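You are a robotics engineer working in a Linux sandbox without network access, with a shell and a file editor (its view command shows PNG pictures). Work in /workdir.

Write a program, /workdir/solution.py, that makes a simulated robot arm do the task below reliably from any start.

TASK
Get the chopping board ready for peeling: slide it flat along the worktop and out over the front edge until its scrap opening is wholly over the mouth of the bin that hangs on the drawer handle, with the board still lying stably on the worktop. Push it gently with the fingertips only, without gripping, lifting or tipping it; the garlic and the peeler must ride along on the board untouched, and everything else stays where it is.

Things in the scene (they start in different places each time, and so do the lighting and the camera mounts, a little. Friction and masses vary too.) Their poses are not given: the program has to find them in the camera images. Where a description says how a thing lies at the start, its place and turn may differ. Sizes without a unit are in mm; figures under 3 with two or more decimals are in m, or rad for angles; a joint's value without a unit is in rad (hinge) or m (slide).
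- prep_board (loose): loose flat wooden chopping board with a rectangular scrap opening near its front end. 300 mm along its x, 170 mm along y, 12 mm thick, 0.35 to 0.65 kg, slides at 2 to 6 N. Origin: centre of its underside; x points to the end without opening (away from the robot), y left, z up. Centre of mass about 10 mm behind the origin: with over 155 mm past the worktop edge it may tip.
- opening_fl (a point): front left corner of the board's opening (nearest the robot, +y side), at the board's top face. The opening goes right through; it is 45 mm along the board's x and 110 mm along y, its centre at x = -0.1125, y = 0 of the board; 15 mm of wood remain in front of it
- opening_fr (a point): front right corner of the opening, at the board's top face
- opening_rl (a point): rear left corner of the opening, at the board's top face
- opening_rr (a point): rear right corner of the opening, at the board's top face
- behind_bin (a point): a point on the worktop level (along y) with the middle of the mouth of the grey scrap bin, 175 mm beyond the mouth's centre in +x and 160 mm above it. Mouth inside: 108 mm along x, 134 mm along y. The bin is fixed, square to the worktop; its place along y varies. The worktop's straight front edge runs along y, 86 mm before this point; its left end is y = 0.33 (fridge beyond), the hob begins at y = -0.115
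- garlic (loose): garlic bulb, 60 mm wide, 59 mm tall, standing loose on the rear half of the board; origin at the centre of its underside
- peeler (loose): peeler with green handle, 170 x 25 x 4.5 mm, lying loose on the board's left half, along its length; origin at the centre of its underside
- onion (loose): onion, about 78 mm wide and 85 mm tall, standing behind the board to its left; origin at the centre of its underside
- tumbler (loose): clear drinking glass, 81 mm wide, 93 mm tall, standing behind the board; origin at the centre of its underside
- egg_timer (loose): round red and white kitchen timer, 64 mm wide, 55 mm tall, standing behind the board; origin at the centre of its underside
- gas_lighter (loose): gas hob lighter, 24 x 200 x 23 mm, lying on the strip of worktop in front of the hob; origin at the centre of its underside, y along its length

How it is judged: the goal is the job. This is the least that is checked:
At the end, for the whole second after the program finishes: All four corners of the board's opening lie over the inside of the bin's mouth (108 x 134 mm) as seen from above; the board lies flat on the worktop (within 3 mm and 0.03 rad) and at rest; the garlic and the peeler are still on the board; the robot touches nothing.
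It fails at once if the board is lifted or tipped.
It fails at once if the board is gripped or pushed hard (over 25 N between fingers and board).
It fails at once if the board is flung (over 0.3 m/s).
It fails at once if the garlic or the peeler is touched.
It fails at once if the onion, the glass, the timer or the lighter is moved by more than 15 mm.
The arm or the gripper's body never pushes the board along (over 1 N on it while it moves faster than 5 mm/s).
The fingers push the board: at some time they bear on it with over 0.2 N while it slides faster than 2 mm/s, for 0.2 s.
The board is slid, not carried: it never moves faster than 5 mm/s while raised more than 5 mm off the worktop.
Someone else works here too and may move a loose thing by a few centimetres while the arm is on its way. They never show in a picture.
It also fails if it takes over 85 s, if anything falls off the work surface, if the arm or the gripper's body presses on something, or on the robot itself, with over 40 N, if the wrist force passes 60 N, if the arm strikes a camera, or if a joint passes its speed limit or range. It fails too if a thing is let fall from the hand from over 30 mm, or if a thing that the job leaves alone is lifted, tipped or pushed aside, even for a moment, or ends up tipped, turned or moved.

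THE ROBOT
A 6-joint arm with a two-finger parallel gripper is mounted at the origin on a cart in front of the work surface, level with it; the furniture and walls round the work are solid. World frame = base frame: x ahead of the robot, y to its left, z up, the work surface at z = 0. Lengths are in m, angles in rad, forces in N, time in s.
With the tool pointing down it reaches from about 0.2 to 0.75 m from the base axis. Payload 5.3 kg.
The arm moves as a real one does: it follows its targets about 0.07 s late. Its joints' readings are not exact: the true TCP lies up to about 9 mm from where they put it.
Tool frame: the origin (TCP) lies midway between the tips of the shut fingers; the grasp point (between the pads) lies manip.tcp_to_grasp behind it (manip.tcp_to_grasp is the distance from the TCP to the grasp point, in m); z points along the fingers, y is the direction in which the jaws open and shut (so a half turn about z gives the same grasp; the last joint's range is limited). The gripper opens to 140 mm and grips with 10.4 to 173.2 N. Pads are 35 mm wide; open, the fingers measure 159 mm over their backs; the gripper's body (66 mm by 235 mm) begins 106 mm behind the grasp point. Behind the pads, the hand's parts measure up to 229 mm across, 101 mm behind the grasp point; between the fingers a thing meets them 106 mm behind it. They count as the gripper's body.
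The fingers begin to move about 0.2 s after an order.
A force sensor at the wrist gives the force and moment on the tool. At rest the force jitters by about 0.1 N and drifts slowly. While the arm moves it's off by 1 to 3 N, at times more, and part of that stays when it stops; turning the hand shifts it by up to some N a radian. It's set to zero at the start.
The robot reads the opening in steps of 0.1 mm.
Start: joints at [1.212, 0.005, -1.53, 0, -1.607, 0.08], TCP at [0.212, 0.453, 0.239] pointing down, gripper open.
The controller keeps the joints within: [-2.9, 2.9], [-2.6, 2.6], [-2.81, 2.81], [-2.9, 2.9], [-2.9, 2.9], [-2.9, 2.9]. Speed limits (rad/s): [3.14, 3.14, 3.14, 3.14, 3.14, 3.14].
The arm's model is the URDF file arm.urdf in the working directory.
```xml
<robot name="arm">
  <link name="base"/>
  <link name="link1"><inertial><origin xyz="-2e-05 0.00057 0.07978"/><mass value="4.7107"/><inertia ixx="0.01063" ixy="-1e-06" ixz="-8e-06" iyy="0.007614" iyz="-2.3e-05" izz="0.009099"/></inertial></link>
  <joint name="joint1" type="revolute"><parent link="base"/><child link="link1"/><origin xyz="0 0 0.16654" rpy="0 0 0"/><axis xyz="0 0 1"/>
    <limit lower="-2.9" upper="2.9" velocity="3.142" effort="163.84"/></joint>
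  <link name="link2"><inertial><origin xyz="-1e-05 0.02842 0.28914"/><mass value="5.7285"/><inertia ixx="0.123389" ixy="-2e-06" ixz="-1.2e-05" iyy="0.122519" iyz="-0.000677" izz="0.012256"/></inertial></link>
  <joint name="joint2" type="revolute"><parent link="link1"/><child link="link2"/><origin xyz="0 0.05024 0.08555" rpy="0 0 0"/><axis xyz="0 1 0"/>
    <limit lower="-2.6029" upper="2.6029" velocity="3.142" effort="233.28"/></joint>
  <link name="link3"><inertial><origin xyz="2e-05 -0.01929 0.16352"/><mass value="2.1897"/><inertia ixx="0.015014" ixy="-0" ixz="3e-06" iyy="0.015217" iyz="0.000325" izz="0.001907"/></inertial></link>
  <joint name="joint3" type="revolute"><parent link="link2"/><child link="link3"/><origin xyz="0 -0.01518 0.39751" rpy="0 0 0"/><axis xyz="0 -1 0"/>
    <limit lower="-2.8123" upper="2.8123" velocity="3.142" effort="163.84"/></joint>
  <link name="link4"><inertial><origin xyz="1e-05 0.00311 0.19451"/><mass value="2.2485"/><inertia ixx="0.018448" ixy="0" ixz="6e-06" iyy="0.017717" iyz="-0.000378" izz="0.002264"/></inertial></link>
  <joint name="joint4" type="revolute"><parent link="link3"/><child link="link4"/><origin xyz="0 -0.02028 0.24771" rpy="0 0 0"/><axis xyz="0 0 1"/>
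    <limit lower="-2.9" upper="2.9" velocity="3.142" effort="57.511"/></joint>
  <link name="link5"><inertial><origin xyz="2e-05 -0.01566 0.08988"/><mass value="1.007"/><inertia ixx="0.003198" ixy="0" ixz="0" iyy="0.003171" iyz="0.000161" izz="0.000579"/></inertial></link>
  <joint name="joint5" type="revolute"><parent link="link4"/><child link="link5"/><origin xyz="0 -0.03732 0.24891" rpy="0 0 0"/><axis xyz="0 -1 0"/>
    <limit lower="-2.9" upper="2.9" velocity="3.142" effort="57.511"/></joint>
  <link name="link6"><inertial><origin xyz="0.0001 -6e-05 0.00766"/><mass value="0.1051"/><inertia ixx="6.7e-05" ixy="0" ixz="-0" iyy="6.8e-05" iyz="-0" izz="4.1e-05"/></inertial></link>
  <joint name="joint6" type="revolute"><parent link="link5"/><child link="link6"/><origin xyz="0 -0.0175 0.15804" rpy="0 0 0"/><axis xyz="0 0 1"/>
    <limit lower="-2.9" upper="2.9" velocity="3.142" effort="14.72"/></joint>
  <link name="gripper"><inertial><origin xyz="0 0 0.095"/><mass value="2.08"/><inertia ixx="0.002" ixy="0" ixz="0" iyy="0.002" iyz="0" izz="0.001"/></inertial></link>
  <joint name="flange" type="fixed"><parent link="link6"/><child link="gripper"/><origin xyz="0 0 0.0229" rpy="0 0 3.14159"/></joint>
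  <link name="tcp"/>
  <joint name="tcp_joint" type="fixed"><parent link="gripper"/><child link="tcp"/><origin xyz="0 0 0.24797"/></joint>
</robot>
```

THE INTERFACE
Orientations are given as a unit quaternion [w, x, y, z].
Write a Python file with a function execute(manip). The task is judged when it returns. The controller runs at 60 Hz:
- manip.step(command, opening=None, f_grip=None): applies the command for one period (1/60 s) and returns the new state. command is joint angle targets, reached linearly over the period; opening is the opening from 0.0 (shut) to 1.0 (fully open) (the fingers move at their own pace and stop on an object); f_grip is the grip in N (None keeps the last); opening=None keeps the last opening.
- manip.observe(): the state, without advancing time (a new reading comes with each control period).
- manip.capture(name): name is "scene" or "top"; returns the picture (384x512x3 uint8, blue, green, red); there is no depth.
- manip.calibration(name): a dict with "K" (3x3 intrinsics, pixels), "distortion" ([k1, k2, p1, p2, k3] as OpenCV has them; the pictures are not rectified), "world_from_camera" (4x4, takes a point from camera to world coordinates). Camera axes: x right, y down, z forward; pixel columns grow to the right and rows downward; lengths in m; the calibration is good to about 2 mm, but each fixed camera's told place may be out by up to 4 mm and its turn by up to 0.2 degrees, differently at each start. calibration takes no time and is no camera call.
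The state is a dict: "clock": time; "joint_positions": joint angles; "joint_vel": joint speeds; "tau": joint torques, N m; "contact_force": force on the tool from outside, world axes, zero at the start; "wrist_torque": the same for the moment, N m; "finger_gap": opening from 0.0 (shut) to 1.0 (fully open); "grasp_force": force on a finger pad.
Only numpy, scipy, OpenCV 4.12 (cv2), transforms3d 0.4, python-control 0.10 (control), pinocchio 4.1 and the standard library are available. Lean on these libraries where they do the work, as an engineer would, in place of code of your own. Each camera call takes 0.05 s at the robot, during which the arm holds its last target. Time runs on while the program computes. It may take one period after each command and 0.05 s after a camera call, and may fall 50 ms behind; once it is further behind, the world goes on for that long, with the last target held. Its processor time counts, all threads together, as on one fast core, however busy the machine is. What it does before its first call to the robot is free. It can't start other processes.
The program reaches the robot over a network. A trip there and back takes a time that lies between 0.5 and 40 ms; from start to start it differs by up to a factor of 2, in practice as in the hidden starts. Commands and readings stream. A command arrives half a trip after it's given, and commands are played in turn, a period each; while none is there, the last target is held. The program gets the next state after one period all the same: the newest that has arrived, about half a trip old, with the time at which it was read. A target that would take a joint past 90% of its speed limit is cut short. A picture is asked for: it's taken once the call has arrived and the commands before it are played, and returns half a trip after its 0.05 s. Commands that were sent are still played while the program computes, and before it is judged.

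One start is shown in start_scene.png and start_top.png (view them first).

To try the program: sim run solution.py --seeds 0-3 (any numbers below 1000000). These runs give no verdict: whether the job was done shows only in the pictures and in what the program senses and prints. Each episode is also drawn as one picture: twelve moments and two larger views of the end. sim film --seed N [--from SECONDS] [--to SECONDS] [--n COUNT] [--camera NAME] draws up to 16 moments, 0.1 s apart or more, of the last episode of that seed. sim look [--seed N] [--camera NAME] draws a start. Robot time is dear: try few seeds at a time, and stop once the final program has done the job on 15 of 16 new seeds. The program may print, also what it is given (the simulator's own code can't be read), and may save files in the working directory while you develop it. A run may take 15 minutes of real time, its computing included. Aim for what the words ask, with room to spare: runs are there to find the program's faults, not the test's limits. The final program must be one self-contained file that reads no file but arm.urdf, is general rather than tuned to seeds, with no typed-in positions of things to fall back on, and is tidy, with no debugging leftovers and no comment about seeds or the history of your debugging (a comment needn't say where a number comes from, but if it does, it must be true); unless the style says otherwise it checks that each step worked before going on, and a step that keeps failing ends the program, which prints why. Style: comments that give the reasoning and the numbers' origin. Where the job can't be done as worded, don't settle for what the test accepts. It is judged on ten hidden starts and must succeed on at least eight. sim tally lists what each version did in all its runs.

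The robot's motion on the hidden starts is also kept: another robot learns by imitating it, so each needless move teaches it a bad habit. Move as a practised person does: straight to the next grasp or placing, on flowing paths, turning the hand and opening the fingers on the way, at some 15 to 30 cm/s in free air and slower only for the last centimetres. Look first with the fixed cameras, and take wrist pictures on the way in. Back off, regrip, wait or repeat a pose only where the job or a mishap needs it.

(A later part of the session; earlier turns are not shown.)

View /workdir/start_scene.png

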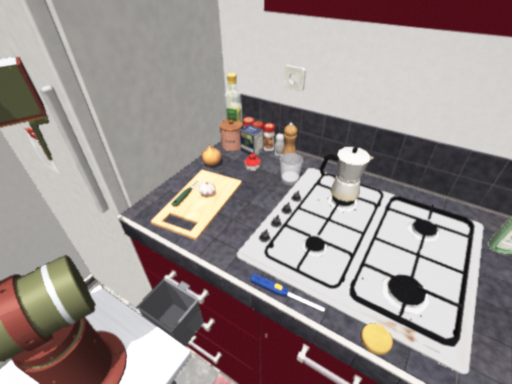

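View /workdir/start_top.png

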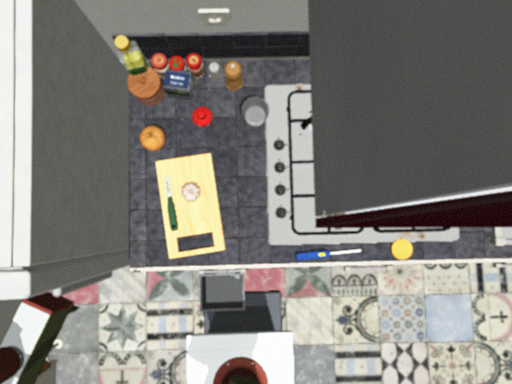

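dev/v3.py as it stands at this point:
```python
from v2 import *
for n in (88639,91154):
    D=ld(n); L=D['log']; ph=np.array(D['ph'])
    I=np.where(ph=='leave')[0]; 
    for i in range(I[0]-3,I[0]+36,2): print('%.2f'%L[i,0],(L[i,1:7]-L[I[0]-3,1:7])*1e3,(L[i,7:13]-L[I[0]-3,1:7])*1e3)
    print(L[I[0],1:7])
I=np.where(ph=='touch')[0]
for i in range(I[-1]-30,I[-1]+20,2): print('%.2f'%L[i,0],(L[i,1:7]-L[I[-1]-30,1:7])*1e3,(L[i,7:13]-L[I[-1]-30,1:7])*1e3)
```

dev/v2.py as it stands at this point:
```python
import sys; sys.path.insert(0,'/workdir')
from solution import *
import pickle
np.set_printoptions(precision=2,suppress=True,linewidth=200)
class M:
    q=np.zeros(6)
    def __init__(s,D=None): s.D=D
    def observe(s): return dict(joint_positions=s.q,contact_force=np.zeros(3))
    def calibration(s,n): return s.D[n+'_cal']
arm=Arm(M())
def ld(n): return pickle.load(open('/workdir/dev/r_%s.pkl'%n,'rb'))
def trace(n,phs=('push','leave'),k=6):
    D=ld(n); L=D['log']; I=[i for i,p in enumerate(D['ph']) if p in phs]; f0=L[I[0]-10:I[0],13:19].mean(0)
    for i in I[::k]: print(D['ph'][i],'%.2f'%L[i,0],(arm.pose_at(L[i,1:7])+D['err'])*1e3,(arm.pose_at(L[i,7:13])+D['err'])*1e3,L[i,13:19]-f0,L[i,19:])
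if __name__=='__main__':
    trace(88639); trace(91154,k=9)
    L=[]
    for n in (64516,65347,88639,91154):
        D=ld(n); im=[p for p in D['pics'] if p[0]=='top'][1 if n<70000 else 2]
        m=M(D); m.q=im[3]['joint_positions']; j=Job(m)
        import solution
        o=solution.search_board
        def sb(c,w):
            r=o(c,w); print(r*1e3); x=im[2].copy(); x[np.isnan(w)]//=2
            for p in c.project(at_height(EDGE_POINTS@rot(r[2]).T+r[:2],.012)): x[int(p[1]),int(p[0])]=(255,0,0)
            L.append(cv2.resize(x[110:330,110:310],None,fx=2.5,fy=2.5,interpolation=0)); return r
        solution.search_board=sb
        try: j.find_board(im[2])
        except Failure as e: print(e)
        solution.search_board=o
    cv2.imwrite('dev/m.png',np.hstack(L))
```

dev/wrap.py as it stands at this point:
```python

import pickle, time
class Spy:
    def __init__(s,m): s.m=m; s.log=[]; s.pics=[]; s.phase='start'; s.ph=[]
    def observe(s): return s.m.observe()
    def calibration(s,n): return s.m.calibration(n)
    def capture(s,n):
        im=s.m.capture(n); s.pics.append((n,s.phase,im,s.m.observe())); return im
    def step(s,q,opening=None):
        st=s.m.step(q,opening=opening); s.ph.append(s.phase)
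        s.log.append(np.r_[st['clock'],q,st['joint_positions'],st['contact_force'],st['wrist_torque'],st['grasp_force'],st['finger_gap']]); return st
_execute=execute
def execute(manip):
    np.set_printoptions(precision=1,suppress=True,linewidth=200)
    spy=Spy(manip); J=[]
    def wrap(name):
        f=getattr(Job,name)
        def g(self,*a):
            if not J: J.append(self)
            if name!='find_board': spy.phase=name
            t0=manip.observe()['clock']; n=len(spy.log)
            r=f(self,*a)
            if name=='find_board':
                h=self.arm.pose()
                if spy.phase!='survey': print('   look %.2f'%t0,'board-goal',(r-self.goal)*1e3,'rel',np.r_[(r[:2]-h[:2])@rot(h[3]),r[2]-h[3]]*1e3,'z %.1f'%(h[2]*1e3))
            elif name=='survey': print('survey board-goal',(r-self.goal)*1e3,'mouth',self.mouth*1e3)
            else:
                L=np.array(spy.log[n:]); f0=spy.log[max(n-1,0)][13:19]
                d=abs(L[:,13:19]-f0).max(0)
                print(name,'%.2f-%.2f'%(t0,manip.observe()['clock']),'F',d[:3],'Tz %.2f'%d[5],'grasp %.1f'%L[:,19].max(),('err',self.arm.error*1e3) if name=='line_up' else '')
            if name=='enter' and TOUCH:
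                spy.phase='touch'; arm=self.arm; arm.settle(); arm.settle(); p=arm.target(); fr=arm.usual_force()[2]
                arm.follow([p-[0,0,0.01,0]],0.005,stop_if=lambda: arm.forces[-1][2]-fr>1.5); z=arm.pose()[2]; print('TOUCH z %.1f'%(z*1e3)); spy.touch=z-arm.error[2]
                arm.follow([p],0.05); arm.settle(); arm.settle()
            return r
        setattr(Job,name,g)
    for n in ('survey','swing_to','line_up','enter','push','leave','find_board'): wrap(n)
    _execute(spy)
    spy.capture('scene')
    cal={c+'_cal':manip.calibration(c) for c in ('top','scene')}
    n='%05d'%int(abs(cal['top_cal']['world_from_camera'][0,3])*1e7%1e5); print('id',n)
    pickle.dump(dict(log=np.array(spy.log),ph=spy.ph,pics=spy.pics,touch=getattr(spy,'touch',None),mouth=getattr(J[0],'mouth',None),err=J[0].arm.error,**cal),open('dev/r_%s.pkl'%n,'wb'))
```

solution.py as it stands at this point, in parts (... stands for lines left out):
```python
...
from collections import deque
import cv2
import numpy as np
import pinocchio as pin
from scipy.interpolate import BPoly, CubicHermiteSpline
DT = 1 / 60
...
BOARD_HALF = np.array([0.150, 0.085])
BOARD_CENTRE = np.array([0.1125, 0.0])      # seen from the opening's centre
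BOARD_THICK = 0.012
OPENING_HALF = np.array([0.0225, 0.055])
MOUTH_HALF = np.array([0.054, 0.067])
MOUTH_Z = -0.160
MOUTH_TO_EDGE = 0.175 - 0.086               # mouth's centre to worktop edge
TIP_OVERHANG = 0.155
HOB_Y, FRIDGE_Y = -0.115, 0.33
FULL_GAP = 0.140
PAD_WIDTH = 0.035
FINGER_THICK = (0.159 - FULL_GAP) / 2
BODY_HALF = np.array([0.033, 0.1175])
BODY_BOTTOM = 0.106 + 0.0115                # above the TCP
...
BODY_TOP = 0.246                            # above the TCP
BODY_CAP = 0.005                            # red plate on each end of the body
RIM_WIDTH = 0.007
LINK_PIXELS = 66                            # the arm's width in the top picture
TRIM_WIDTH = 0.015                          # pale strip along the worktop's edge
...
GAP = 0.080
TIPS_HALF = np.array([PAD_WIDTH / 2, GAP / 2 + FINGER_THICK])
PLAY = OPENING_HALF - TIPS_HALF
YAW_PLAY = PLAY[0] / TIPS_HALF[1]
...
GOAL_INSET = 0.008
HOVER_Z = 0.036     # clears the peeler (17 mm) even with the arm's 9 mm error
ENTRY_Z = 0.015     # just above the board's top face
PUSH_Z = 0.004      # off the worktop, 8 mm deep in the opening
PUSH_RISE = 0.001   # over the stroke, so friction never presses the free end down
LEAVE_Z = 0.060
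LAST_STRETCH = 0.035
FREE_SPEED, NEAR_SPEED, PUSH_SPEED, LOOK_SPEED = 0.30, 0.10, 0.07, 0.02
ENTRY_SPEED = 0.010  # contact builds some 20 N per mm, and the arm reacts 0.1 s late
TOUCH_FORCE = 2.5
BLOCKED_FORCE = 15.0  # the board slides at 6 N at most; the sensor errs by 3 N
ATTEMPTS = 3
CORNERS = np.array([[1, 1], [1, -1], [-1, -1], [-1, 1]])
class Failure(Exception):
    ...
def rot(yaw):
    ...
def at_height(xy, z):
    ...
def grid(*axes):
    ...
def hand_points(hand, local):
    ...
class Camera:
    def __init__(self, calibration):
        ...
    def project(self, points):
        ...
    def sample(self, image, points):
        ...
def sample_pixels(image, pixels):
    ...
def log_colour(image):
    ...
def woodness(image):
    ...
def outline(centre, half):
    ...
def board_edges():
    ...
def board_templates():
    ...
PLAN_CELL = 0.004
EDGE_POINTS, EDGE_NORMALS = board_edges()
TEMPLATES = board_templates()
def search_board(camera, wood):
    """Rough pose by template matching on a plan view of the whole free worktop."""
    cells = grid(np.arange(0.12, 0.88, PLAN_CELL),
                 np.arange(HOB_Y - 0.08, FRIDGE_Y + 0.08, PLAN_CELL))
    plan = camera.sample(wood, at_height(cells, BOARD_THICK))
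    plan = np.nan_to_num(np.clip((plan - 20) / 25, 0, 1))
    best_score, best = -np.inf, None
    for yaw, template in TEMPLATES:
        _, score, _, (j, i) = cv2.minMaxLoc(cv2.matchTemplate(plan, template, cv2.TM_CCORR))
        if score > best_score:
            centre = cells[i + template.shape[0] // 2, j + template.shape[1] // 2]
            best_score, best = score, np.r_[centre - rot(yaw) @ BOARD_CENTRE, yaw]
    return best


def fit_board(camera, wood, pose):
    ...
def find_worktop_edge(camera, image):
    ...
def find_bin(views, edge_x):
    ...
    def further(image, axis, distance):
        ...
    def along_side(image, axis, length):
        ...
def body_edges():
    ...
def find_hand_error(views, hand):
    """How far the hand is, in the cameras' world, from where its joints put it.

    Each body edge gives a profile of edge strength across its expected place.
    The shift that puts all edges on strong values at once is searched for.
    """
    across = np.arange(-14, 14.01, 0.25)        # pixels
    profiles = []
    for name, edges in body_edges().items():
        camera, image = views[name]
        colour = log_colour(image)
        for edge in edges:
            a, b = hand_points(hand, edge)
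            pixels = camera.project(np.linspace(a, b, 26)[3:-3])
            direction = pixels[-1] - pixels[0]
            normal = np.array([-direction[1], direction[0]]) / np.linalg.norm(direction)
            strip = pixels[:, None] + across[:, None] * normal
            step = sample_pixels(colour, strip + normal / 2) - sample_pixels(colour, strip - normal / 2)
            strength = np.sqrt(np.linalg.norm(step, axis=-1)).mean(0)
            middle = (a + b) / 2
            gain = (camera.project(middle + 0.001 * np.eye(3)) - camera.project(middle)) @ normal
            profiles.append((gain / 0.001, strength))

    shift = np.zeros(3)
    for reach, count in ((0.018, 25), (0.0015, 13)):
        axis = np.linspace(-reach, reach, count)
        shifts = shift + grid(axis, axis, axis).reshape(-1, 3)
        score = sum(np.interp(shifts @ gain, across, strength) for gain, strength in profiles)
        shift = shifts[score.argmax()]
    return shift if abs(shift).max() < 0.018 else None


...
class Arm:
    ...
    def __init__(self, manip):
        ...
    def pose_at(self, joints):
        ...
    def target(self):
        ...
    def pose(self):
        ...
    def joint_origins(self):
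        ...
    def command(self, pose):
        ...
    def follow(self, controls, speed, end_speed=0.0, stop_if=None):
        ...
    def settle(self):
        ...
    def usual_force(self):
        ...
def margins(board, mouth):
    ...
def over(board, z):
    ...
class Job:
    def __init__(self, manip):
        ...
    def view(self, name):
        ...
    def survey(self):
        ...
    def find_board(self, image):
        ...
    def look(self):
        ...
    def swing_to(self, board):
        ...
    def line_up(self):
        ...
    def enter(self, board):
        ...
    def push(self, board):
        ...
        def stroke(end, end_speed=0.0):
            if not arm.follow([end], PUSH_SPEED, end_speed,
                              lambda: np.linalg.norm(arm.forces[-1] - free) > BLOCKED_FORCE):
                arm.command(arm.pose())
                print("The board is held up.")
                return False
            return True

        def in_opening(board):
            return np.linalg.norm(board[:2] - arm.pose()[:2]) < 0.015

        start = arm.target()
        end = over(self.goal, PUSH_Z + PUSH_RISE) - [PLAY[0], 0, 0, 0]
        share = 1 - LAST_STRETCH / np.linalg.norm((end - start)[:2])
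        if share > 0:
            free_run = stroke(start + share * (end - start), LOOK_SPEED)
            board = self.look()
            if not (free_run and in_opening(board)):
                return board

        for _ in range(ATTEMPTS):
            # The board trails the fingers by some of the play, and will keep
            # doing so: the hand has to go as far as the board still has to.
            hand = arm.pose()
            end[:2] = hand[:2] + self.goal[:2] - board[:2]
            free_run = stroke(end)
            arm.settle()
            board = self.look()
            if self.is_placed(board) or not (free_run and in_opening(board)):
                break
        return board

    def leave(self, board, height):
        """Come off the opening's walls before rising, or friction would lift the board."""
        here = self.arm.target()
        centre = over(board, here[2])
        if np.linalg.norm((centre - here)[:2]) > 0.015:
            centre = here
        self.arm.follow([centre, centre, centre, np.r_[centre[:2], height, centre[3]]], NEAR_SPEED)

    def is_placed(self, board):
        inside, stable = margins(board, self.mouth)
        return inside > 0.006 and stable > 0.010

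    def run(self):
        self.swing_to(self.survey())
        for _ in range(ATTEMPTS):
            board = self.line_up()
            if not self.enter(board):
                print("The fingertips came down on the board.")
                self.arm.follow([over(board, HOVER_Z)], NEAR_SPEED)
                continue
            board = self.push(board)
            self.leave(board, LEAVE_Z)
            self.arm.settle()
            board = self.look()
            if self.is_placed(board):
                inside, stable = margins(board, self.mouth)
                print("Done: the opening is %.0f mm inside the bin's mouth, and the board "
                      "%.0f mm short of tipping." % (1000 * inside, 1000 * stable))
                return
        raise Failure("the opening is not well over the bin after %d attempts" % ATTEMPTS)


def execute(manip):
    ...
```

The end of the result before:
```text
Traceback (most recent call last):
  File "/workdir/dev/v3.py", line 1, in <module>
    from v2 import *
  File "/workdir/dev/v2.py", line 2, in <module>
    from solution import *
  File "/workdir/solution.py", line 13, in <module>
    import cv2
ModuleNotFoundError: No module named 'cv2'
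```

```bash
cd /workdir; python dev/v3.py
```

```text
9.29 [0. 0. 0. 0. 0. 0.] [ 0.01 -0.12  0.05  0.11  0.04 -0.4 ]
9.32 [0. 0. 0. 0. 0. 0.] [ 0.33 -0.33 -0.07  0.11 -0.04 -0.06]
9.41 [-0.28  0.06  0.04 -0.    0.02  0.46] [ 0.38 -0.36 -0.1   0.13 -0.06  0.12]
9.44 [-1.09  0.24  0.14 -0.    0.1   1.83] [ 0.38 -0.35 -0.07  0.14 -0.07  0.37]
9.47 [-2.45  0.53  0.31 -0.    0.22  4.09] [ 0.39 -0.36 -0.09  0.13 -0.06  1.18]
9.51 [-4.34  0.94  0.56  0.    0.39  7.25] [ 0.39 -0.37 -0.08  0.15 -0.07  2.78]
9.54 [-6.76  1.47  0.88  0.    0.59 11.32] [ 0.09 -0.36 -0.08  0.17 -0.07  5.33]
9.57 [-9.72  2.08  1.33 -0.    0.75 16.28] [-1.15 -0.37 -0.09  0.17 -0.07  8.72]
9.61 [-13.15   2.53   2.15   0.     0.38  22.04] [-3.29 -0.37 -0.07  0.16 -0.07 13.03]
9.64 [-15.91   1.73   4.16  -0.    -2.43  26.69] [-6.17 -0.36 -0.09  0.16 -0.07 18.13]
9.68 [-17.02  -0.25   6.94   0.    -7.19  28.55] [-9.13 -0.38 -0.05  0.13 -0.85 23.06]
9.71 [-17.52  -2.68  10.04   0.   -12.72  29.39] [-11.46  -0.35   0.02   0.16  -4.09  26.36]
9.74 [-17.79  -5.37  13.47  -0.   -18.84  29.85] [-13.08  -1.05   1.27   0.16  -9.2   28.16]
9.78 [-17.95  -8.29  17.25   0.   -25.54  30.12] [-14.17  -2.67   3.98   0.17 -14.98  29.18]
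9.81 [-18.05 -11.39  21.38   0.   -32.77  30.28] [-14.94  -4.94   7.8    0.15 -21.15  29.77]
9.84 [-18.11 -14.66  25.89   0.   -40.55  30.38] [-15.53  -7.67  12.35   0.15 -27.81  30.1 ]
9.88 [-18.14 -18.06  30.77  -0.   -48.83  30.44] [-15.99 -10.77  17.41   0.15 -35.07  30.32]
9.91 [-18.17 -21.44  35.84   0.   -57.28  30.48] [-16.4  -14.1   22.85   0.16 -42.9   30.43]
9.94 [-18.18 -24.71  40.96  -0.   -65.68  30.5 ] [-16.72 -17.6   28.49   0.14 -51.14  30.49]
9.97 [-18.19 -27.87  46.14   0.   -74.01  30.51] [-17.01 -21.12  34.27   0.15 -59.5   30.53]
[ 0.54 -0.51 -2.41 -0.   -1.24  0.54]
9.34 [0. 0. 0. 0. 0. 0.] [ 0.95 -0.15  0.09  0.18  0.09  0.11]
9.38 [0. 0. 0. 0. 0. 0.] [ 0.71 -0.51 -0.1   0.17 -0.04  0.09]
9.47 [ 0.18  0.37  0.2  -0.    0.17  0.02] [ 0.26 -0.54 -0.09  0.18 -0.05  0.05]
9.50 [ 0.71  1.45  0.78 -0.    0.67  0.07] [ 0.25 -0.54 -0.11  0.16 -0.04  0.08]
9.53 [ 1.59  3.24  1.75 -0.    1.48  0.15] [ 0.23 -0.54 -0.11  0.17 -0.05  0.08]
9.57 [ 2.82  5.69  3.16 -0.    2.52  0.25] [ 0.24 -0.54 -0.11  0.16 -0.05  0.07]
9.60 [ 4.17  7.94  5.33 -0.    2.61  0.36] [ 0.26 -0.2  -0.05  0.17  0.    0.05]
9.63 [ 4.78  7.86  7.73 -0.    0.12  0.41] [ 0.24  0.93 -0.12  0.15 -0.03  0.05]
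9.67 [ 5.04  6.71 10.18 -0.   -3.46  0.43] [ 0.24  1.79  0.16  0.17 -0.1   0.08]
9.70 [ 5.17  5.1  12.85 -0.   -7.75  0.44] [ 0.25  1.89  1.59  0.16 -1.23  0.07]
9.73 [  5.26   3.16  15.82  -0.   -12.66   0.44] [ 0.24  1.91  4.12  0.18 -4.45  0.07]
9.77 [  5.31   0.96  19.11  -0.   -18.15   0.45] [ 0.42  1.9   7.33  0.18 -8.83  0.08]
9.80 [  5.34  -1.46  22.75  -0.   -24.21   0.45] [  0.77   1.92  11.04   0.16 -13.91   0.08]
9.83 [  5.37  -4.07  26.76  -0.   -30.83   0.45] [  1.15   1.48  15.09   0.18 -19.61   0.07]
9.87 [  5.38  -6.84  31.14  -0.   -37.97   0.45] [  1.59   0.17  19.5    0.18 -25.88   0.09]
9.90 [  5.39  -9.74  35.9   -0.   -45.64   0.45] [  2.01  -1.81  24.27   0.16 -32.66   0.08]
9.93 [  5.4  -12.76  41.06  -0.   -53.82   0.45] [  2.46  -4.26  29.39   0.17 -40.     0.07]
9.97 [  5.4  -15.74  46.41  -0.   -62.16   0.45] [  2.9   -7.12  34.82   0.16 -47.81   0.07]
10.00 [  5.4  -18.61  51.82  -0.   -70.43   0.45] [  3.3  -10.22  40.49   0.16 -55.96   0.08]
10.03 [  5.4  -21.3   57.12  -0.   -78.42   0.45] [  3.69 -13.38  46.29   0.15 -64.25   0.07]
[ 0.26 -0.58 -2.45 -0.   -1.27  0.26]
5.41 [0. 0. 0. 0. 0. 0.] [-0.12 -0.28  0.24  0.15 -0.64  0.  ]
5.44 [ 0.    0.2  -0.17  0.    0.37 -0.  ] [-0.12 -0.09  0.08  0.15 -0.26  0.01]
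5.47 [ 0.    0.4  -0.34  0.    0.74  0.  ] [-0.11  0.09 -0.06  0.15  0.11  0.01]
5.51 [-0.    0.47 -0.4   0.    0.87 -0.  ] [-0.11  0.2  -0.12  0.15  0.26 -0.01]
5.54 [ 0.    0.21 -0.18  0.    0.39  0.  ] [-0.12  0.23 -0.11  0.15  0.26 -0.02]
5.58 [-0.   -0.31  0.26  0.   -0.57 -0.  ] [-0.11  0.23 -0.11  0.15  0.26 -0.03]
5.61 [-0.   -1.08  0.91  0.   -1.99 -0.  ] [-0.13  0.22 -0.1   0.14  0.29 -0.03]
5.64 [-0.   -2.09  1.77  0.   -3.86 -0.  ] [-0.12  0.21 -0.11  0.14  0.26 -0.02]
5.67 [-0.   -2.98  2.54  0.   -5.51 -0.  ] [-0.12  0.22 -0.12  0.14  0.25 -0.02]
5.71 [ 0.   -3.61  3.09  0.   -6.7  -0.  ] [-0.11  0.22 -0.1   0.16  0.26 -0.02]
5.74 [ 0.   -4.    3.42  0.   -7.42  0.  ] [-0.12  0.22 -0.11  0.16  0.28 -0.01]
5.78 [ 0.   -4.13  3.53  0.   -7.66  0.  ] [-0.12  0.22 -0.1   0.16  0.26 -0.01]
5.81 [ 0.   -4.13  3.53  0.   -7.66  0.  ] [-0.12  0.22 -0.09  0.14  0.16  0.01]
5.84 [ 0.   -4.13  3.53  0.   -7.66  0.  ] [-0.12  0.21 -0.06  0.14 -0.01  0.04]
5.88 [ 0.   -4.13  3.53  0.   -7.66  0.  ] [-0.13  0.21 -0.04  0.14 -0.29  0.07]
5.91 [ 0.   -4.13  3.53  0.   -7.66  0.  ] [-0.11  0.21 -0.04  0.15 -1.    0.05]
5.94 [ 0.   -4.41  3.24  0.   -7.66 -0.  ] [-0.12  0.21 -0.02  0.15 -1.74  0.06]
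5.97 [ 0.   -5.26  2.39  0.   -7.65 -0.  ] [-0.12  0.19 -0.02  0.14 -2.38  0.07]
6.01 [ 0.01 -6.67  0.98  0.   -7.65 -0.01] [-0.11 -0.18 -0.16  0.16 -3.52  0.01]
6.04 [ 0.01 -8.64 -1.   -0.   -7.64 -0.01] [-0.12 -1.07 -0.16  0.16 -5.44  0.01]
6.08 [  0.02 -11.17  -3.53  -0.    -7.64  -0.02] [-0.12 -2.7  -0.18  0.17 -6.44  0.01]
6.11 [  0.02 -14.27  -6.62   0.    -7.65  -0.02] [-0.12 -5.09 -0.22  0.14 -6.72  0.01]
6.14 [  0.03 -17.93 -10.26   0.    -7.67  -0.03] [-0.12 -8.24 -1.36  0.14 -6.73 -0.  ]
6.17 [  0.04 -22.17 -14.46   0.    -7.71  -0.04] [ -0.12 -12.01  -3.89   0.13  -6.73   0.01]
6.21 [  0.06 -26.98 -19.21   0.    -7.77  -0.05] [ -0.11 -16.28  -7.49   0.16  -6.61  -0.07]
```

```bash
cd /workdir; python - <<'E'
s=open('solution.py').read()
s=s.replace("plan = np.nan_to_num(np.clip((plan - 20) / 25, 0, 1))","plan = np.nan_to_num(np.clip((plan - 32) / 12, -1, 1))     # hidden cells count for nothing")
open('solution.py','w').write(s)
E
cat > dev/v4.py <<'E'
from v2 import *
import solution as S, glob, inspect
from scipy.optimize import minimize
exec(inspect.getsource(S.find_hand_error).replace("return shift if abs(shift).max() < 0.018 else None","return shift,score.max(),profiles"),S.__dict__)
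E=[]
def cams(d,im):
    ct,cs=Camera(d['top_cal']),Camera(d['scene_cal'])
    wt,ws=woodness(im['top']),woodness(im['scene'])
    a=fit_board(ct,wt,search_board(ct,wt)); b=fit_board(cs,ws,a)
    cs.position[:2]+=a[:2]-b[:2]
    return ct,cs
for f in glob.glob('dev/ex_*.pkl'):
    D=pickle.load(open(f,'rb')); ct,cs=cams(D,D['start'])
    E.append(({'top':(ct,D['hover']['top']),'scene':(cs,D['hover']['scene'])},D['hover']['pose'],-D['touch']['pose'][2]))
for f in glob.glob('dev/r_*.pkl'):
    D=pickle.load(open(f,'rb')); P=D['pics']; ct,cs=cams(D,{'top':P[0][2],'scene':P[1][2]})
    E.append(({'top':(ct,P[3][2]),'scene':(cs,P[2][2])},arm.pose_at(P[3][3]['joint_positions']),-D['touch'] if D['touch'] else np.nan))
def run(p,show=False):
    S.BODY_HALF=np.array(p[:2])/1e3; S.BODY_BOTTOM,S.BODY_TOP,S.BODY_CAP=np.array(p[2:])/1e3
    T=0
    for v,h,z in E:
        sh,sc,pr=S.find_hand_error(v,h); T+=sc
        ac=np.arange(-14,14.01,.25); r=[]
        for g,s in pr:
            m=abs(ac-g@sh)<1.6; r.append((ac[m][s[m].argmax()]-g@sh))
        if show: print(sh*1e3,'dz %.1f'%((sh[2]-z)*1e3),'%.2f'%sc,np.array(r))
    return T
p=np.array([33,117.5,117.5,246,5.]); print(run(p,True))
for it in range(2):
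  for i in range(5):
    c=[p+np.eye(5)[i]*d for d in np.arange(-3,3.1,.5)]; p=c[np.argmax([run(x) for x in c])]
print(p,run(p,True))
E
python dev/v4.py
```

```text
[-4.5  3.  -4.5] dz -0.1 8.72 [ 0.03 -0.13 -1.47  0.03 -0.41 -0.06 -1.43  0.3   0.22  0.91 -0.79 -0.21 -0.9   1.48]
[ 1.5  -2.   -2.25] dz 2.5 9.24 [-0.55  0.26  0.58 -0.43 -0.25 -0.14 -0.47  0.78  0.5   0.88 -0.52 -0.23 -1.31  0.11]
[ 0.5  -2.75 -4.25] dz nan 9.14 [ 0.38 -0.02  0.02  1.52 -0.44  0.1  -0.9   0.6   0.24  0.84 -0.86 -0.61 -1.35 -0.51]
[-3.   -1.25 -4.25] dz 0.4 8.83 [-0.32  0.51  1.    0.75 -0.39  0.27 -1.1   0.15 -0.02  0.41 -0.79 -0.4  -1.56  1.28]
[-1.5  -2.25 -2.75] dz 1.9 8.99 [-0.21  0.1  -1.39  0.35 -0.49  0.22 -1.03  0.47 -0.08  0.73 -0.27 -0.09 -1.07  1.02]
[ 2.5   0.25 -3.75] dz nan 9.31 [-1.29  0.05  0.09 -0.17 -0.72  0.37  1.32  0.56  0.25  0.25 -0.55  0.29 -1.17  1.47]
54.22665643229465
[-4.25  2.5  -1.75] dz 2.6 9.30 [ 0.01 -0.47 -1.2   0.55 -0.12 -0.01 -1.13  0.36  0.56  0.22 -0.26  0.32  0.7  -0.01]
[ 1.   -4.25  0.5 ] dz 5.2 9.52 [-0.22  0.03  0.62 -0.63  0.04  0.1  -0.66  0.35  0.84  0.32 -0.5  -0.26  0.28 -0.89]
[ 0.   -4.75 -0.25] dz nan 9.69 [ 0.71 -0.03  0.29  1.54 -0.2   0.05 -0.57  0.43  0.3   0.4  -0.69 -0.47 -0.34 -1.47]
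[-3.5 -3.  -0.5] dz 4.2 9.33 [ 0.16  0.66  1.29  0.79 -0.11  0.27 -1.03  0.23  0.32 -0.06 -0.4  -0.29  0.01  0.08]
[-1.5  -4.25  0.5 ] dz 5.1 9.46 [ 0.05 -0.22 -1.46  0.04 -0.22  0.23 -0.99  0.27  0.26  0.05 -0.38  0.04  0.26  0.05]
[ 1.5  -1.75  0.5 ] dz nan 9.77 [-0.52  0.22 -1.52 -0.27 -0.3   0.25 -0.83  0.68  0.48 -0.41 -0.48  0.58  0.42  0.24]
[ 33.5 115.  120.  242.5   4. ] 57.0786226806927
```

```bash
cd /workdir; python - <<'E'
s=open('solution.py').read()
a=s.index("    def leave(self"); b=s.index("    def is_placed")
s=s[:a]+'''    def leave(self, board):
        """Come off the opening's wall before rising, or friction would lift the board."""
        arm = self.arm
        centre = arm.target()
        if self.in_opening(board):
            # The joints stick for some 3 mm when they reverse: aim that much
            # beyond the middle, and rise once the fingers have really come back.
            centre = over(board, centre[2])
            back = min(centre[0] - 0.001, arm.pose()[0] + 0.001)
            arm.follow([centre + [0.004, 0, 0, 0]], 1.5 * LOOK_SPEED, LOOK_SPEED,
                       stop_if=lambda: arm.pose()[0] > back)
        arm.follow([centre + [0, 0, BOARD_THICK, 0], np.r_[centre[:2], LEAVE_Z, centre[3]]],
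                   1.5 * NEAR_SPEED)

    def in_opening(self, board):
        return np.linalg.norm(board[:2] - self.arm.pose()[:2]) < 0.015

'''+s[b:]
s=s.replace('''        def in_opening(board):
            return np.linalg.norm(board[:2] - arm.pose()[:2]) < 0.015

''','').replace("and in_opening(","and self.in_opening(").replace("self.leave(board, LEAVE_Z)","self.leave(board)")
open('solution.py','w').write(s)
E
sed -i 's/arm.follow(\[p\],0.05); arm.settle(); arm.settle()/arm.follow([p+[0,0,0.004,0]],0.03); [arm.settle() for _ in range(4)]; arm.follow([p],0.02); [arm.settle() for _ in range(6)]/' dev/wrap.py
(cat solution.py dev/wrap.py; echo TOUCH=True) > dev/run2.py; sim run dev/run2.py --seeds 7,9,2,11,12,14,15,10 | grep -v drawn
```

```text
seed 7: ran (12.23 s, 0.06 s of it while the program computed)
  peaks (forces smoothed over 0.04 s; joint_speed as a share of its limit): {'wrist_N': 5.1, 'joint_speed': 0.32}
  printed:
    survey board-goal [136.7 106.8 -14.7] mouth [255.  52.]
    swing_to 0.17-2.48 F [2.9 3.7 3.4] Tz 0.03 grasp 0.0 
       look 2.65 board-goal [136.9 106.9 -15.2] rel [-0.4  2.  -1. ] z 33.0
    line_up 2.48-2.65 F [0.9 0.2 0.7] Tz 0.02 grasp 0.0 ('err', array([ 0.5, -2.8, -4.2,  0. ]))
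    enter 2.65-4.30 F [0.7 0.9 1.2] Tz 0.02 grasp 0.0 
    TOUCH z 0.3
       look 8.97 board-goal [23.7 25.8 68.1] rel [ 0.6  4.6 71.3] z 4.9
       look 9.86 board-goal [ -2.7  -1.2 107.3] rel [ -2.    3.4 107.5] z 5.0
    push 6.62-9.86 F [4.3 1.8 2.5] Tz 0.07 grasp 0.8 
    leave 9.86-10.76 F [1.2 0.8 2.5] Tz 0.09 grasp 0.7 
       look 10.88 board-goal [ -5.4  -2.1 105.7] rel [-2.6 -0.6 -1.7] z 60.0
    Done: the opening is 8 mm inside the bin's mouth, and the board 22 mm short of tipping.
    id 64516
seed 9: ran (13.09 s, 0.06 s of it while the program computed)
  peaks (forces smoothed over 0.04 s; joint_speed as a share of its limit): {'wrist_N': 5.02, 'joint_speed': 0.34}
  printed:
    survey board-goal [176.8 -97.2 106.8] mouth [259.  90.]
    swing_to 0.17-2.93 F [3.1 3.  2.5] Tz 0.04 grasp 0.0 
       look 3.12 board-goal [176.7 -97.6 108.9] rel [-3.3 -0.9  1.8] z 33.6
    line_up 2.93-3.12 F [0.7 0.6 0.2] Tz 0.01 grasp 0.0 ('err', array([ 2.5,  0.2, -3.8,  0. ]))
    enter 3.12-4.78 F [0.7 0.6 1.7] Tz 0.03 grasp 0.0 
    TOUCH z 0.7
       look 9.80 board-goal [ 28.7 -21.7 -61.7] rel [  2.7  -5.1 -80.6] z 4.9
       look 10.71 board-goal [  -2.2    0.1 -109.7] rel [   0.7   -5.1 -110. ] z 5.0
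    push 7.02-10.71 F [3.3 2.  2.2] Tz 0.10 grasp 1.3 
    leave 10.71-11.61 F [2.6 1.2 2.4] Tz 0.05 grasp 0.6 
       look 11.74 board-goal [ -3.7  -1.6 -98.4] rel [-1.2 -1.8 11.5] z 60.0
    Done: the opening is 8 mm inside the bin's mouth, and the board 25 mm short of tipping.
    id 65347
seed 2: ran (11.47 s, 0.05 s of it while the program computed)
  peaks (forces smoothed over 0.04 s; joint_speed as a share of its limit): {'wrist_N': 14.8, 'joint_speed': 0.31}
  printed:
    survey board-goal [ 127.3    2.8 -180.3] mouth [256.  74.]
    swing_to 0.16-2.64 F [2.2 2.4 2.6] Tz 0.03 grasp 0.0 
       look 2.81 board-goal [ 127.     3.1 -181. ] rel [-1.6 -1.1 -1.3] z 36.2
    line_up 2.64-2.81 F [0.6 0.4 0.8] Tz 0.02 grasp 0.0 ('err', array([ 1.2,  0.2, -1. ,  0. ]))
    enter 2.81-4.51 F [0.6 0.6 1.3] Tz 0.03 grasp 0.0 
    TOUCH z 3.3
       look 7.90 board-goal [ 35.9   1.5 -60.4] rel [  5.5   0.9 -11.5] z 4.5
       look 8.80 board-goal [-1.   0.3 -9.5] rel [ 4.6  0.8 -9.8] z 5.1
    push 6.17-8.80 F [10.   2.2  8.9] Tz 0.40 grasp 6.3 
    leave 8.80-10.00 F [3.  1.4 5.1] Tz 0.11 grasp 1.5 
       look 10.12 board-goal [-1.8 -0.  -8.3] rel [-1.1  0.2  3.4] z 60.0
    Done: the opening is 12 mm inside the bin's mouth, and the board 34 mm short of tipping.
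    id 91474
seed 11: ran (12.02 s, 0.07 s of it while the program computed)
  peaks (forces smoothed over 0.04 s; joint_speed as a share of its limit): {'wrist_N': 5.03, 'joint_speed': 0.33}
  printed:
    survey board-goal [ 124.    63.3 -208.3] mouth [246.  34.]
    swing_to 0.17-2.59 F [2.7 2.4 1.7] Tz 0.03 grasp 0.0 
       look 2.77 board-goal [ 123.9   63.2 -207.8] rel [ 5.5  2.7 -0. ] z 33.7
    line_up 2.59-2.77 F [0.3 0.3 0.8] Tz 0.01 grasp 0.0 ('err', array([-6.2, -2.3, -3.5,  0. ]))
    enter 2.77-4.47 F [0.8 0.5 1.4] Tz 0.04 grasp 0.0 
    TOUCH z 0.9
       look 8.53 board-goal [ 30.3  19.6 -61.7] rel [  3.4   4.2 -10.4] z 4.8
       look 9.43 board-goal [-1.7 -0.1 -8.4] rel [ 1.9  3.9 -8.2] z 5.1
    push 6.65-9.43 F [3.3 1.2 2.9] Tz 0.07 grasp 1.1 
    leave 9.43-10.55 F [2.1 0.9 4.2] Tz 0.08 grasp 1.6 
       look 10.68 board-goal [ -2.9  -0.5 -11. ] rel [-1.2 -0.5 -2.7] z 60.0
    Done: the opening is 11 mm inside the bin's mouth, and the board 33 mm short of tipping.
    id 22082
seed 12: ran (11.87 s, 0.05 s of it while the program computed)
  peaks (forces smoothed over 0.04 s; joint_speed as a share of its limit): {'wrist_N': 5.4, 'joint_speed': 0.34}
  printed:
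    survey board-goal [ 126.6  100.9 -143.9] mouth [253.  38.]
    swing_to 0.16-2.49 F [3.3 2.7 2.6] Tz 0.04 grasp 0.0 
       look 2.67 board-goal [ 126.5  100.8 -143.3] rel [ 0.9 -2.5  0.1] z 33.9
    line_up 2.49-2.67 F [0.6 0.2 0.7] Tz 0.02 grasp 0.0 ('err', array([-0.8,  1.7, -3.3,  0. ]))
    enter 2.67-4.33 F [0.4 0.5 1.2] Tz 0.03 grasp 0.0 
    TOUCH z 1.2
       look 8.62 board-goal [24.8 25.6  9.7] rel [ 1.7  4.1 40.5] z 4.8
       look 9.51 board-goal [-2.3 -0.4 60.3] rel [-0.4  3.6 60.5] z 5.1
    push 6.43-9.51 F [2.6 1.9 2.2] Tz 0.10 grasp 1.3 
    leave 9.51-10.39 F [1.6 1.3 2.5] Tz 0.08 grasp 0.9 
       look 10.51 board-goal [-5.4 -1.1 57.2] rel [-3.  -0.6 -3.1] z 60.0
    Done: the opening is 10 mm inside the bin's mouth, and the board 26 mm short of tipping.
    id 58431
seed 14: ran (12.88 s, 0.06 s of it while the program computed)
  peaks (forces smoothed over 0.04 s; joint_speed as a share of its limit): {'wrist_N': 5.06, 'joint_speed': 0.34}
  printed:
    survey board-goal [174.  -73.1 145.6] mouth [250.  82.]
    swing_to 0.17-2.87 F [2.2 2.7 2. ] Tz 0.04 grasp 0.0 
       look 3.04 board-goal [173.9 -73.5 146.8] rel [ 2.8 -4.6  0.7] z 34.3
    line_up 2.87-3.04 F [0.4 0.3 0.9] Tz 0.02 grasp 0.0 ('err', array([-4.,  3., -3.,  0.]))
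    enter 3.04-4.72 F [1.1 0.8 1.8] Tz 0.02 grasp 0.0 
    TOUCH z 1.4
       look 9.38 board-goal [ 31.4 -17.2  10.9] rel [  3.7  -4.  -16.2] z 4.9
       look 10.26 board-goal [ -1.6  -0.4 -26.5] rel [  2.3  -4.4 -26.8] z 5.1
    push 6.79-10.26 F [3.5 1.5 2.7] Tz 0.12 grasp 1.3 
    leave 10.26-11.41 F [2.5 1.8 2.7] Tz 0.07 grasp 0.6 
       look 11.53 board-goal [ -1.6  -0.3 -27. ] rel [-0.1  0.4  1. ] z 60.0
    Done: the opening is 11 mm inside the bin's mouth, and the board 33 mm short of tipping.
    id 02389
seed 15: ran (13.28 s, 0.06 s of it while the program computed)
  peaks (forces smoothed over 0.04 s; joint_speed as a share of its limit): {'wrist_N': 4.69, 'joint_speed': 0.34}
  printed:
    survey board-goal [ 190.3   -9.8 -278.7] mouth [251. 101.]
    swing_to 0.17-2.73 F [2.5 2.8 2.6] Tz 0.05 grasp 0.0 
       look 2.90 board-goal [ 190.2   -9.9 -278.5] rel [ 2.5 -1.4 -0.2] z 31.9
    line_up 2.73-2.90 F [0.4 0.3 0.5] Tz 0.01 grasp 0.0 ('err', array([-2.5,  1.2, -5.5,  0. ]))
    enter 2.90-4.53 F [0.6 0.4 1.4] Tz 0.02 grasp 0.0 
    TOUCH z -0.7
       look 9.72 board-goal [ 34.9   0.6 -60.4] rel [  4.7   2.5 -11.7] z 4.9
       look 10.61 board-goal [-1.1 -0.  -7.2] rel [ 3.8  2.1 -7.5] z 5.1
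    push 7.08-10.61 F [3.9 1.4 1.5] Tz 0.08 grasp 0.8 
    leave 10.61-11.81 F [1.6 1.1 3. ] Tz 0.07 grasp 0.8 
       look 11.93 board-goal [-2.5 -0.1 -6.9] rel [-1.6  0.2  1.7] z 60.0
    Done: the opening is 12 mm inside the bin's mouth, and the board 33 mm short of tipping.
    id 26104
seed 10: ran (12.32 s, 0.06 s of it while the program computed)
  peaks (forces smoothed over 0.04 s; joint_speed as a share of its limit): {'wrist_N': 5.11, 'joint_speed': 0.3}
  printed:
    survey board-goal [163.7  10.  -29.5] mouth [253.  82.]
    swing_to 0.17-2.65 F [2.9 2.7 2.4] Tz 0.03 grasp 0.0 
       look 2.83 board-goal [164.2  10.4 -31.5] rel [ 1.  -3.1 -2.5] z 34.0
    line_up 2.65-2.83 F [0.4 0.2 0.7] Tz 0.01 grasp 0.0 ('err', array([-0.8,  2.7, -3.3,  0. ]))
    enter 2.83-4.49 F [0.6 0.8 1.4] Tz 0.03 grasp 0.0 
    TOUCH z 1.3
       look 8.81 board-goal [ 35.1   3.4 -14.9] rel [ 4.9  1.2 -8.4] z 4.9
       look 9.70 board-goal [-1.2  0.2 -8.2] rel [ 3.7  1.3 -8.3] z 5.1
    push 6.58-9.70 F [3.4 0.9 2.7] Tz 0.12 grasp 1.2 
    leave 9.70-10.85 F [2.8 1.3 5. ] Tz 0.07 grasp 1.4 
       look 10.97 board-goal [-2.1  0.4 -9.7] rel [-1.1  0.6  0.8] z 60.0
    Done: the opening is 11 mm inside the bin's mouth, and the board 34 mm short of tipping.
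    id 26597
8 run
```

```bash
cd /workdir; cat > dev/v3.py <<'E'
from v2 import *
for n in (58431,26597,'02389'):
    trace(n,('leave',),2); print()
E
python dev/v3.py | cut -c1-130| awk 'NF==0{c=0} c++<24'; python dev/v4.py | head -15
```

```text
leave 9.53 [259.16  33.95   5.     0.21] [259.15  33.95   5.06  -0.2 ] [ 0.25  0.31 -0.02  0.09  0.   -0.01] [0.87 0.57]
leave 9.56 [259.15  33.99   5.14   0.91] [259.15  33.95   5.05  -0.12] [ 0.29  0.36  0.03  0.09  0.02 -0.01] [0.85 0.57]
leave 9.59 [259.14  34.11   5.57   2.93] [259.15  33.95   5.06   0.19] [-0.09  0.4   0.2   0.07  0.09 -0.03] [0.75 0.57]
leave 9.62 [259.11  34.3    6.28   6.09] [259.01  33.91   5.08   1.26] [ 1.81  0.56  0.27  0.1  -0.29  0.02] [0.93 0.57]
leave 9.66 [259.08  34.55   7.32  10.18] [258.49  33.76   5.16   3.09] [ 1.05  0.2   0.12  0.04 -0.15 -0.02] [0.68 0.57]
leave 9.69 [259.05  34.83   8.67  14.9 ] [257.77  33.56   5.37   5.64] [ 0.93  0.16 -0.19 -0.01 -0.18 -0.01] [0.63 0.57]
leave 9.72 [259.01  35.14  10.37  20.01] [256.85  33.29   5.7    8.85] [ 1.34 -0.07  0.1   0.01 -0.22 -0.01] [0.65 0.57]
leave 9.76 [258.97  35.45  12.41  25.26] [255.72  33.04   6.27  12.66] [-0.33 -0.55 -0.93 -0.12  0.05 -0.03] [0.34 0.57]
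leave 9.79 [258.94  35.76  14.81  30.47] [255.02  33.02   7.61  17.19] [-0.37 -0.15 -0.81 -0.16  0.09 -0.03] [0.32 0.57]
leave 9.82 [258.9   36.07  17.55  35.48] [254.87  33.25   9.71  22.13] [-0.87 -0.37 -0.01 -0.21  0.22 -0.08] [0.   0.57]
leave 9.86 [258.87  36.35  20.64  40.18] [255.08  33.62  12.41  27.22] [-1.11 -0.63  0.82 -0.18  0.21 -0.06] [0.   0.57]
leave 9.89 [258.83  36.61  24.07  44.49] [255.47  34.09  15.56  32.33] [-0.74 -0.83  0.38 -0.18  0.19 -0.05] [0.   0.57]
leave 9.93 [258.81  36.84  27.86  48.36] [255.96  34.59  19.13  37.23] [-0.77 -0.5   0.56 -0.18  0.18 -0.05] [0.   0.57]
leave 9.96 [258.78  37.04  31.98  51.72] [256.41  35.08  23.04  41.78] [-0.21 -0.01  0.9  -0.19  0.17 -0.04] [0.   0.57]
leave 9.99 [258.76  37.2   36.11  54.37] [256.83  35.54  27.27  45.89] [-0.62 -0.26  1.22 -0.18  0.18 -0.05] [0.   0.57]
leave 10.03 [258.75  37.32  39.92  56.28] [257.23  35.95  31.67  49.43] [-0.51 -0.59  1.89 -0.18  0.2  -0.06] [0.   0.57]
leave 10.06 [258.74  37.4   43.4   57.64] [257.61  36.34  35.99  52.29] [-0.12 -1.04  2.09 -0.17  0.2  -0.06] [0.   0.57]
leave 10.09 [258.73  37.45  46.55  58.6 ] [257.97  36.65  40.04  54.49] [-0.29 -0.67  1.41 -0.17  0.18 -0.06] [0.   0.57]
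leave 10.12 [258.73  37.49  49.37  59.25] [258.25  36.91  43.71  56.17] [-0.05 -0.21  1.69 -0.18  0.18 -0.07] [0.   0.57]
leave 10.16 [258.72  37.52  51.86  59.68] [258.44  37.12  47.    57.42] [-0.56 -0.03  2.07 -0.18  0.19 -0.06] [0.   0.57]
leave 10.19 [258.72  37.54  54.01  59.95] [258.55  37.25  49.87  58.32] [-0.47 -0.62  2.3  -0.16  0.19 -0.06] [0.   0.57]
leave 10.22 [258.72  37.54  55.84  60.11] [258.63  37.37  52.36  58.98] [-0.39 -0.44  1.61 -0.19  0.2  -0.06] [0.   0.57]
leave 10.26 [258.72  37.55  57.33  60.2 ] [258.67  37.45  54.49  59.42] [-0.52 -0.11  1.88 -0.19  0.2  -0.06] [0.   0.57]
leave 10.29 [258.72  37.55  58.5   60.24] [258.7   37.51  56.26  59.75] [-0.34 -0.5   1.33 -0.19  0.2  -0.07] [0.   0.57]

leave 9.72 [256.12  80.87   5.    -0.03] [256.07  80.97   5.07   0.1 ] [ 0.47  0.07 -0.03 -0.01 -0.06  0.01] [0.67 0.57]
leave 9.75 [256.33  80.91   5.    -0.26] [256.08  80.97   5.07   0.08] [ 0.4  -0.06 -0.08 -0.02 -0.06  0.01] [0.67 0.57]
leave 9.78 [256.76  80.98   5.    -0.71] [256.08  80.97   5.08   0.1 ] [ 0.3  -0.04  0.04 -0.02 -0.06 -0.  ] [0.67 0.57]
leave 9.82 [257.4  81.1   5.   -1.4] [256.08  80.97   5.07   0.1 ] [ 0.32  0.04 -0.03 -0.02 -0.05 -0.  ] [0.67 0.57]
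leave 9.85 [258.25  81.25   5.    -2.3 ] [256.08  80.97   5.05   0.05] [ 0.42  0.22  1.35  0.02 -0.09  0.01] [0.83 0.57]
leave 9.88 [259.21  81.42   5.    -3.33] [255.86  80.85   4.75   0.1 ] [ 2.39  1.03  4.94  0.15 -0.48  0.06] [1.43 0.57]
leave 9.92 [260.18  81.59   5.    -4.37] [255.31  80.6    4.13   0.05] [-0.4  -0.19  2.25 -0.05  0.11  0.02] [0.63 0.57]
leave 9.95 [261.14  81.76   5.    -5.4 ] [255.15  80.52   3.76   0.02] [ 0.04  0.02  2.72 -0.06  0.01  0.01] [0.77 0.57]
leave 9.98 [262.11  81.94   5.    -6.43] [255.26  80.47   3.58  -0.38] [-1.43  0.15  1.35 -0.01  0.39 -0.02] [0.   0.57]
leave 10.02 [263.04  82.1    5.    -7.43] [255.71  80.47   3.49  -1.11] [-2.49 -0.28  0.95 -0.06  0.44 -0.01] [0.   0.57]
leave 10.05 [263.79  82.24   5.    -8.23] [256.94  80.79   3.51  -2.54] [-1.85 -0.13  0.94 -0.03  0.37 -0.02] [0.   0.57]
leave 10.08 [263.54  82.24   5.79  -8.23] [258.42  81.21   3.7   -3.67] [-0.56 -0.36  0.87  0.    0.2  -0.04] [0.   0.57]
leave 10.12 [263.23  82.24   6.91  -8.23] [259.44  81.54   4.21  -4.35] [-0.89 -0.19  1.08 -0.01  0.27 -0.01] [0.   0.57]
leave 10.15 [262.88  82.24   8.36  -8.23] [260.35  81.92   4.98  -4.87] [-0.76 -0.35  1.51 -0.    0.29 -0.01] [0.   0.57]
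leave 10.18 [262.52  82.24  10.14  -8.23] [261.3   82.36   5.82  -5.36] [-1.53 -0.25  1.35 -0.02  0.34 -0.03] [0.   0.57]
leave 10.22 [262.15  82.24  12.26  -8.23] [262.26  82.81   6.9   -5.88] [ 0.09  0.75  0.35  0.08  0.2  -0.01] [0.   0.57]
leave 10.25 [261.79  82.24  14.72  -8.23] [262.38  82.88   8.57  -6.42] [-0.6  -0.25  0.73  0.02  0.23 -0.01] [0.   0.57]
leave 10.28 [261.45  82.24  17.51  -8.23] [261.91  82.65  10.72  -6.99] [-1.09 -0.02  0.92 -0.01  0.31 -0.02] [0.   0.57]
leave 10.32 [261.13  82.24  20.64  -8.23] [261.36  82.39  13.29  -7.52] [-1.43 -0.29  0.75 -0.03  0.35  0.  ] [0.   0.57]
leave 10.35 [260.84  82.24  24.1   -8.23] [260.91  82.17  16.28  -8.03] [-0.89 -0.22  0.27 -0.02  0.35 -0.01] [0.   0.57]
leave 10.38 [260.58  82.24  27.9   -8.23] [260.6   82.04  19.68  -8.5 ] [-0.47 -0.19  0.64 -0.02  0.34 -0.02] [0.   0.57]
leave 10.42 [260.36  82.24  32.03  -8.23] [260.4   81.93  23.45  -8.97] [-0.51 -0.48  0.35 -0.03  0.35 -0.  ] [0.   0.57]
leave 10.45 [260.18  82.24  36.16  -8.23] [260.25  81.86  27.55  -9.34] [-0.71 -0.98  0.4  -0.03  0.35  0.  ] [0.   0.57]

leave 10.28 [254.22  85.86   5.    -0.1 ] [254.15  86.03   5.06   0.25] [ 0.17 -0.37  0.22 -0.05 -0.    0.01] [0.65 0.57]
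leave 10.31 [254.4   85.74   5.    -0.85] [254.15  86.02   5.05   0.24] [ 0.14 -0.39  0.13 -0.05 -0.01  0.01] [0.64 0.57]
leave 10.34 [254.75  85.5    5.    -2.35] [254.14  86.03   5.05   0.19] [ 0.16 -0.47  0.47 -0.03 -0.    0.  ] [0.6  0.57]
leave 10.38 [255.27  85.14   5.    -4.59] [254.15  86.03   5.05   0.13] [-0.04 -0.32  0.51 -0.04  0.03  0.  ] [0.58 0.57]
leave 10.41 [255.97  84.66   5.    -7.57] [254.15  85.96   5.04  -0.28] [-0.86  1.04  1.33  0.31  0.29  0.04] [0.14 0.57]
leave 10.44 [256.75  84.13   5.   -10.87] [254.26  85.61   5.05  -1.71] [-1.59  0.64  1.59  0.22  0.39  0.06] [0.   0.57]
leave 10.47 [257.52  83.59   5.   -14.17] [254.25  84.96   4.83  -4.12] [-1.53  0.71  1.68  0.2   0.38  0.06] [0.   0.57]
leave 10.51 [258.29  83.06   5.   -17.46] [254.16  84.09   4.43  -7.14] [-1.03  0.54  2.28  0.21  0.31  0.06] [0.   0.57]
leave 10.54 [259.06  82.53   5.   -20.76] [253.96  83.09   3.89 -10.46] [-1.34  0.52  1.83  0.18  0.36  0.06] [0.   0.57]
leave 10.57 [259.82  82.02   5.   -23.97] [253.97  82.15   3.52 -14.02] [-1.31  0.27  1.29  0.14  0.41  0.07] [0.   0.57]
leave 10.61 [260.42  81.6    5.   -26.54] [254.32  81.35   3.41 -17.59] [-1.67  0.12  1.32  0.14  0.35  0.06] [0.   0.57]
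leave 10.64 [260.17  81.6    5.79 -26.54] [254.87  80.74   3.53 -20.77] [-1.36 -0.23  0.92  0.08  0.32  0.04] [0.   0.57]
leave 10.68 [259.86  81.6    6.91 -26.54] [255.56  80.58   3.96 -22.78] [-1.36  0.    0.45  0.1   0.36  0.06] [0.   0.57]
leave 10.71 [259.51  81.6    8.36 -26.54] [256.45  80.79   4.7  -23.91] [-1.24  0.11  0.99  0.15  0.34  0.06] [0.   0.57]
leave 10.74 [259.14  81.6   10.14 -26.54] [257.43  81.2    5.55 -24.54] [-1.21  0.31  0.76  0.13  0.38  0.06] [0.   0.57]
leave 10.78 [258.78  81.6   12.26 -26.54] [258.34  81.63   6.72 -25.07] [0.34 1.3  0.06 0.24 0.17 0.06] [0.   0.57]
leave 10.81 [258.42  81.6   14.72 -26.54] [258.42  81.68   8.45 -25.61] [-0.48  0.75  0.47  0.19  0.27  0.06] [0.   0.57]
leave 10.84 [258.07  81.6   17.51 -26.54] [258.02  81.49  10.63 -26.21] [-0.92  0.97  0.29  0.16  0.34  0.06] [0.   0.57]
leave 10.88 [257.76  81.6   20.64 -26.54] [257.58  81.28  13.25 -26.73] [-1.09  0.89  0.59  0.16  0.36  0.06] [0.   0.57]
leave 10.91 [257.47  81.6   24.1  -26.54] [257.24  81.12  16.27 -27.25] [-1.6   0.86  1.02  0.17  0.36  0.07] [0.   0.57]
leave 10.94 [257.21  81.6   27.9  -26.54] [257.01  81.    19.68 -27.75] [-1.27  0.91  0.88  0.16  0.37  0.06] [0.   0.57]
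leave 10.97 [256.99  81.6   32.03 -26.54] [256.83  80.93  23.45 -28.16] [-1.08  1.03  0.7   0.16  0.35  0.07] [0.   0.57]
leave 11.01 [256.81  81.6   36.16 -26.54] [256.73  80.89  27.56 -28.56] [-0.68  0.99  1.36  0.15  0.36  0.06] [0.   0.57]

[-4.5  3.  -4.5] dz -0.1 8.72 [ 0.03 -0.13 -1.47  0.03 -0.41 -0.06 -1.43  0.3   0.22  0.91 -0.79 -0.21 -0.9   1.48]
[ 1.5  -2.   -2.25] dz 2.5 9.24 [-0.55  0.26  0.58 -0.43 -0.25 -0.14 -0.47  0.78  0.5   0.88 -0.52 -0.23 -1.31  0.11]
[-6.25 -2.25 -3.5 ] dz 0.9 9.43 [ 0.49 -0.21 -1.45  0.05  0.16  0.   -0.94  0.57 -0.07  0.61 -0.47 -0.31 -1.42  0.22]
[ 0.5  -2.75 -4.25] dz 0.3 9.14 [ 0.38 -0.02  0.02  1.52 -0.44  0.1  -0.9   0.6   0.24  0.84 -0.86 -0.61 -1.35 -0.51]
[-3.   -1.25 -4.25] dz 0.4 8.83 [-0.32  0.51  1.    0.75 -0.39  0.27 -1.1   0.15 -0.02  0.41 -0.79 -0.4  -1.56  1.28]
[ 1.25  0.25 -1.  ] dz 3.3 8.41 [-0.02 -0.49 -1.56 -0.06  0.05 -1.38 -0.21  1.29 -0.19  1.13  0.14 -0.05 -1.13  0.01]
[-4.  3. -3.] dz 1.4 9.09 [-0.07  0.22  0.01  0.01 -0.22  0.14 -1.48  0.26 -0.08  0.76 -0.43  0.16 -0.57  1.03]
[-1.5  -2.25 -2.75] dz 1.9 8.99 [-0.21  0.1  -1.39  0.35 -0.49  0.22 -1.03  0.47 -0.08  0.73 -0.27 -0.09 -1.07  1.02]
[ 2.5   0.25 -3.75] dz 0.7 9.31 [-1.29  0.05  0.09 -0.17 -0.72  0.37  1.32  0.56  0.25  0.25 -0.55  0.29 -1.17  1.47]
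[-0.75  2.75 -3.25] dz 1.3 8.44 [ 0.02 -0.42 -0.68  1.32 -0.27 -0.29 -1.    0.49 -0.1   0.81 -0.49 -0.   -1.    0.96]
[-0.75  1.75 -3.25] dz 1.2 9.12 [ 0.03  0.1   0.09  0.33 -0.39 -0.1  -1.18  0.32  0.03  1.06 -0.56 -0.31 -1.42  0.35]
[-2.5   1.25 -5.5 ] dz -0.7 9.00 [ 0.02  0.13 -1.58  0.16 -0.49  0.02 -0.76  0.49  0.07  0.74 -0.9  -0.49 -1.6   0.04]
107.7138268961689
[-4.25  3.   -2.25] dz 2.1 9.36 [-0.28 -0.25 -0.99  0.5  -0.23  0.14 -0.85  0.39  0.44  0.08 -0.37  0.48  0.52  0.09]
[ 1.25 -3.25 -0.25] dz 4.5 9.48 [-0.51  0.26 -1.46 -0.46 -0.03  0.29 -0.38  0.37  0.76  0.45 -0.55  0.22  0.12 -0.76]
```

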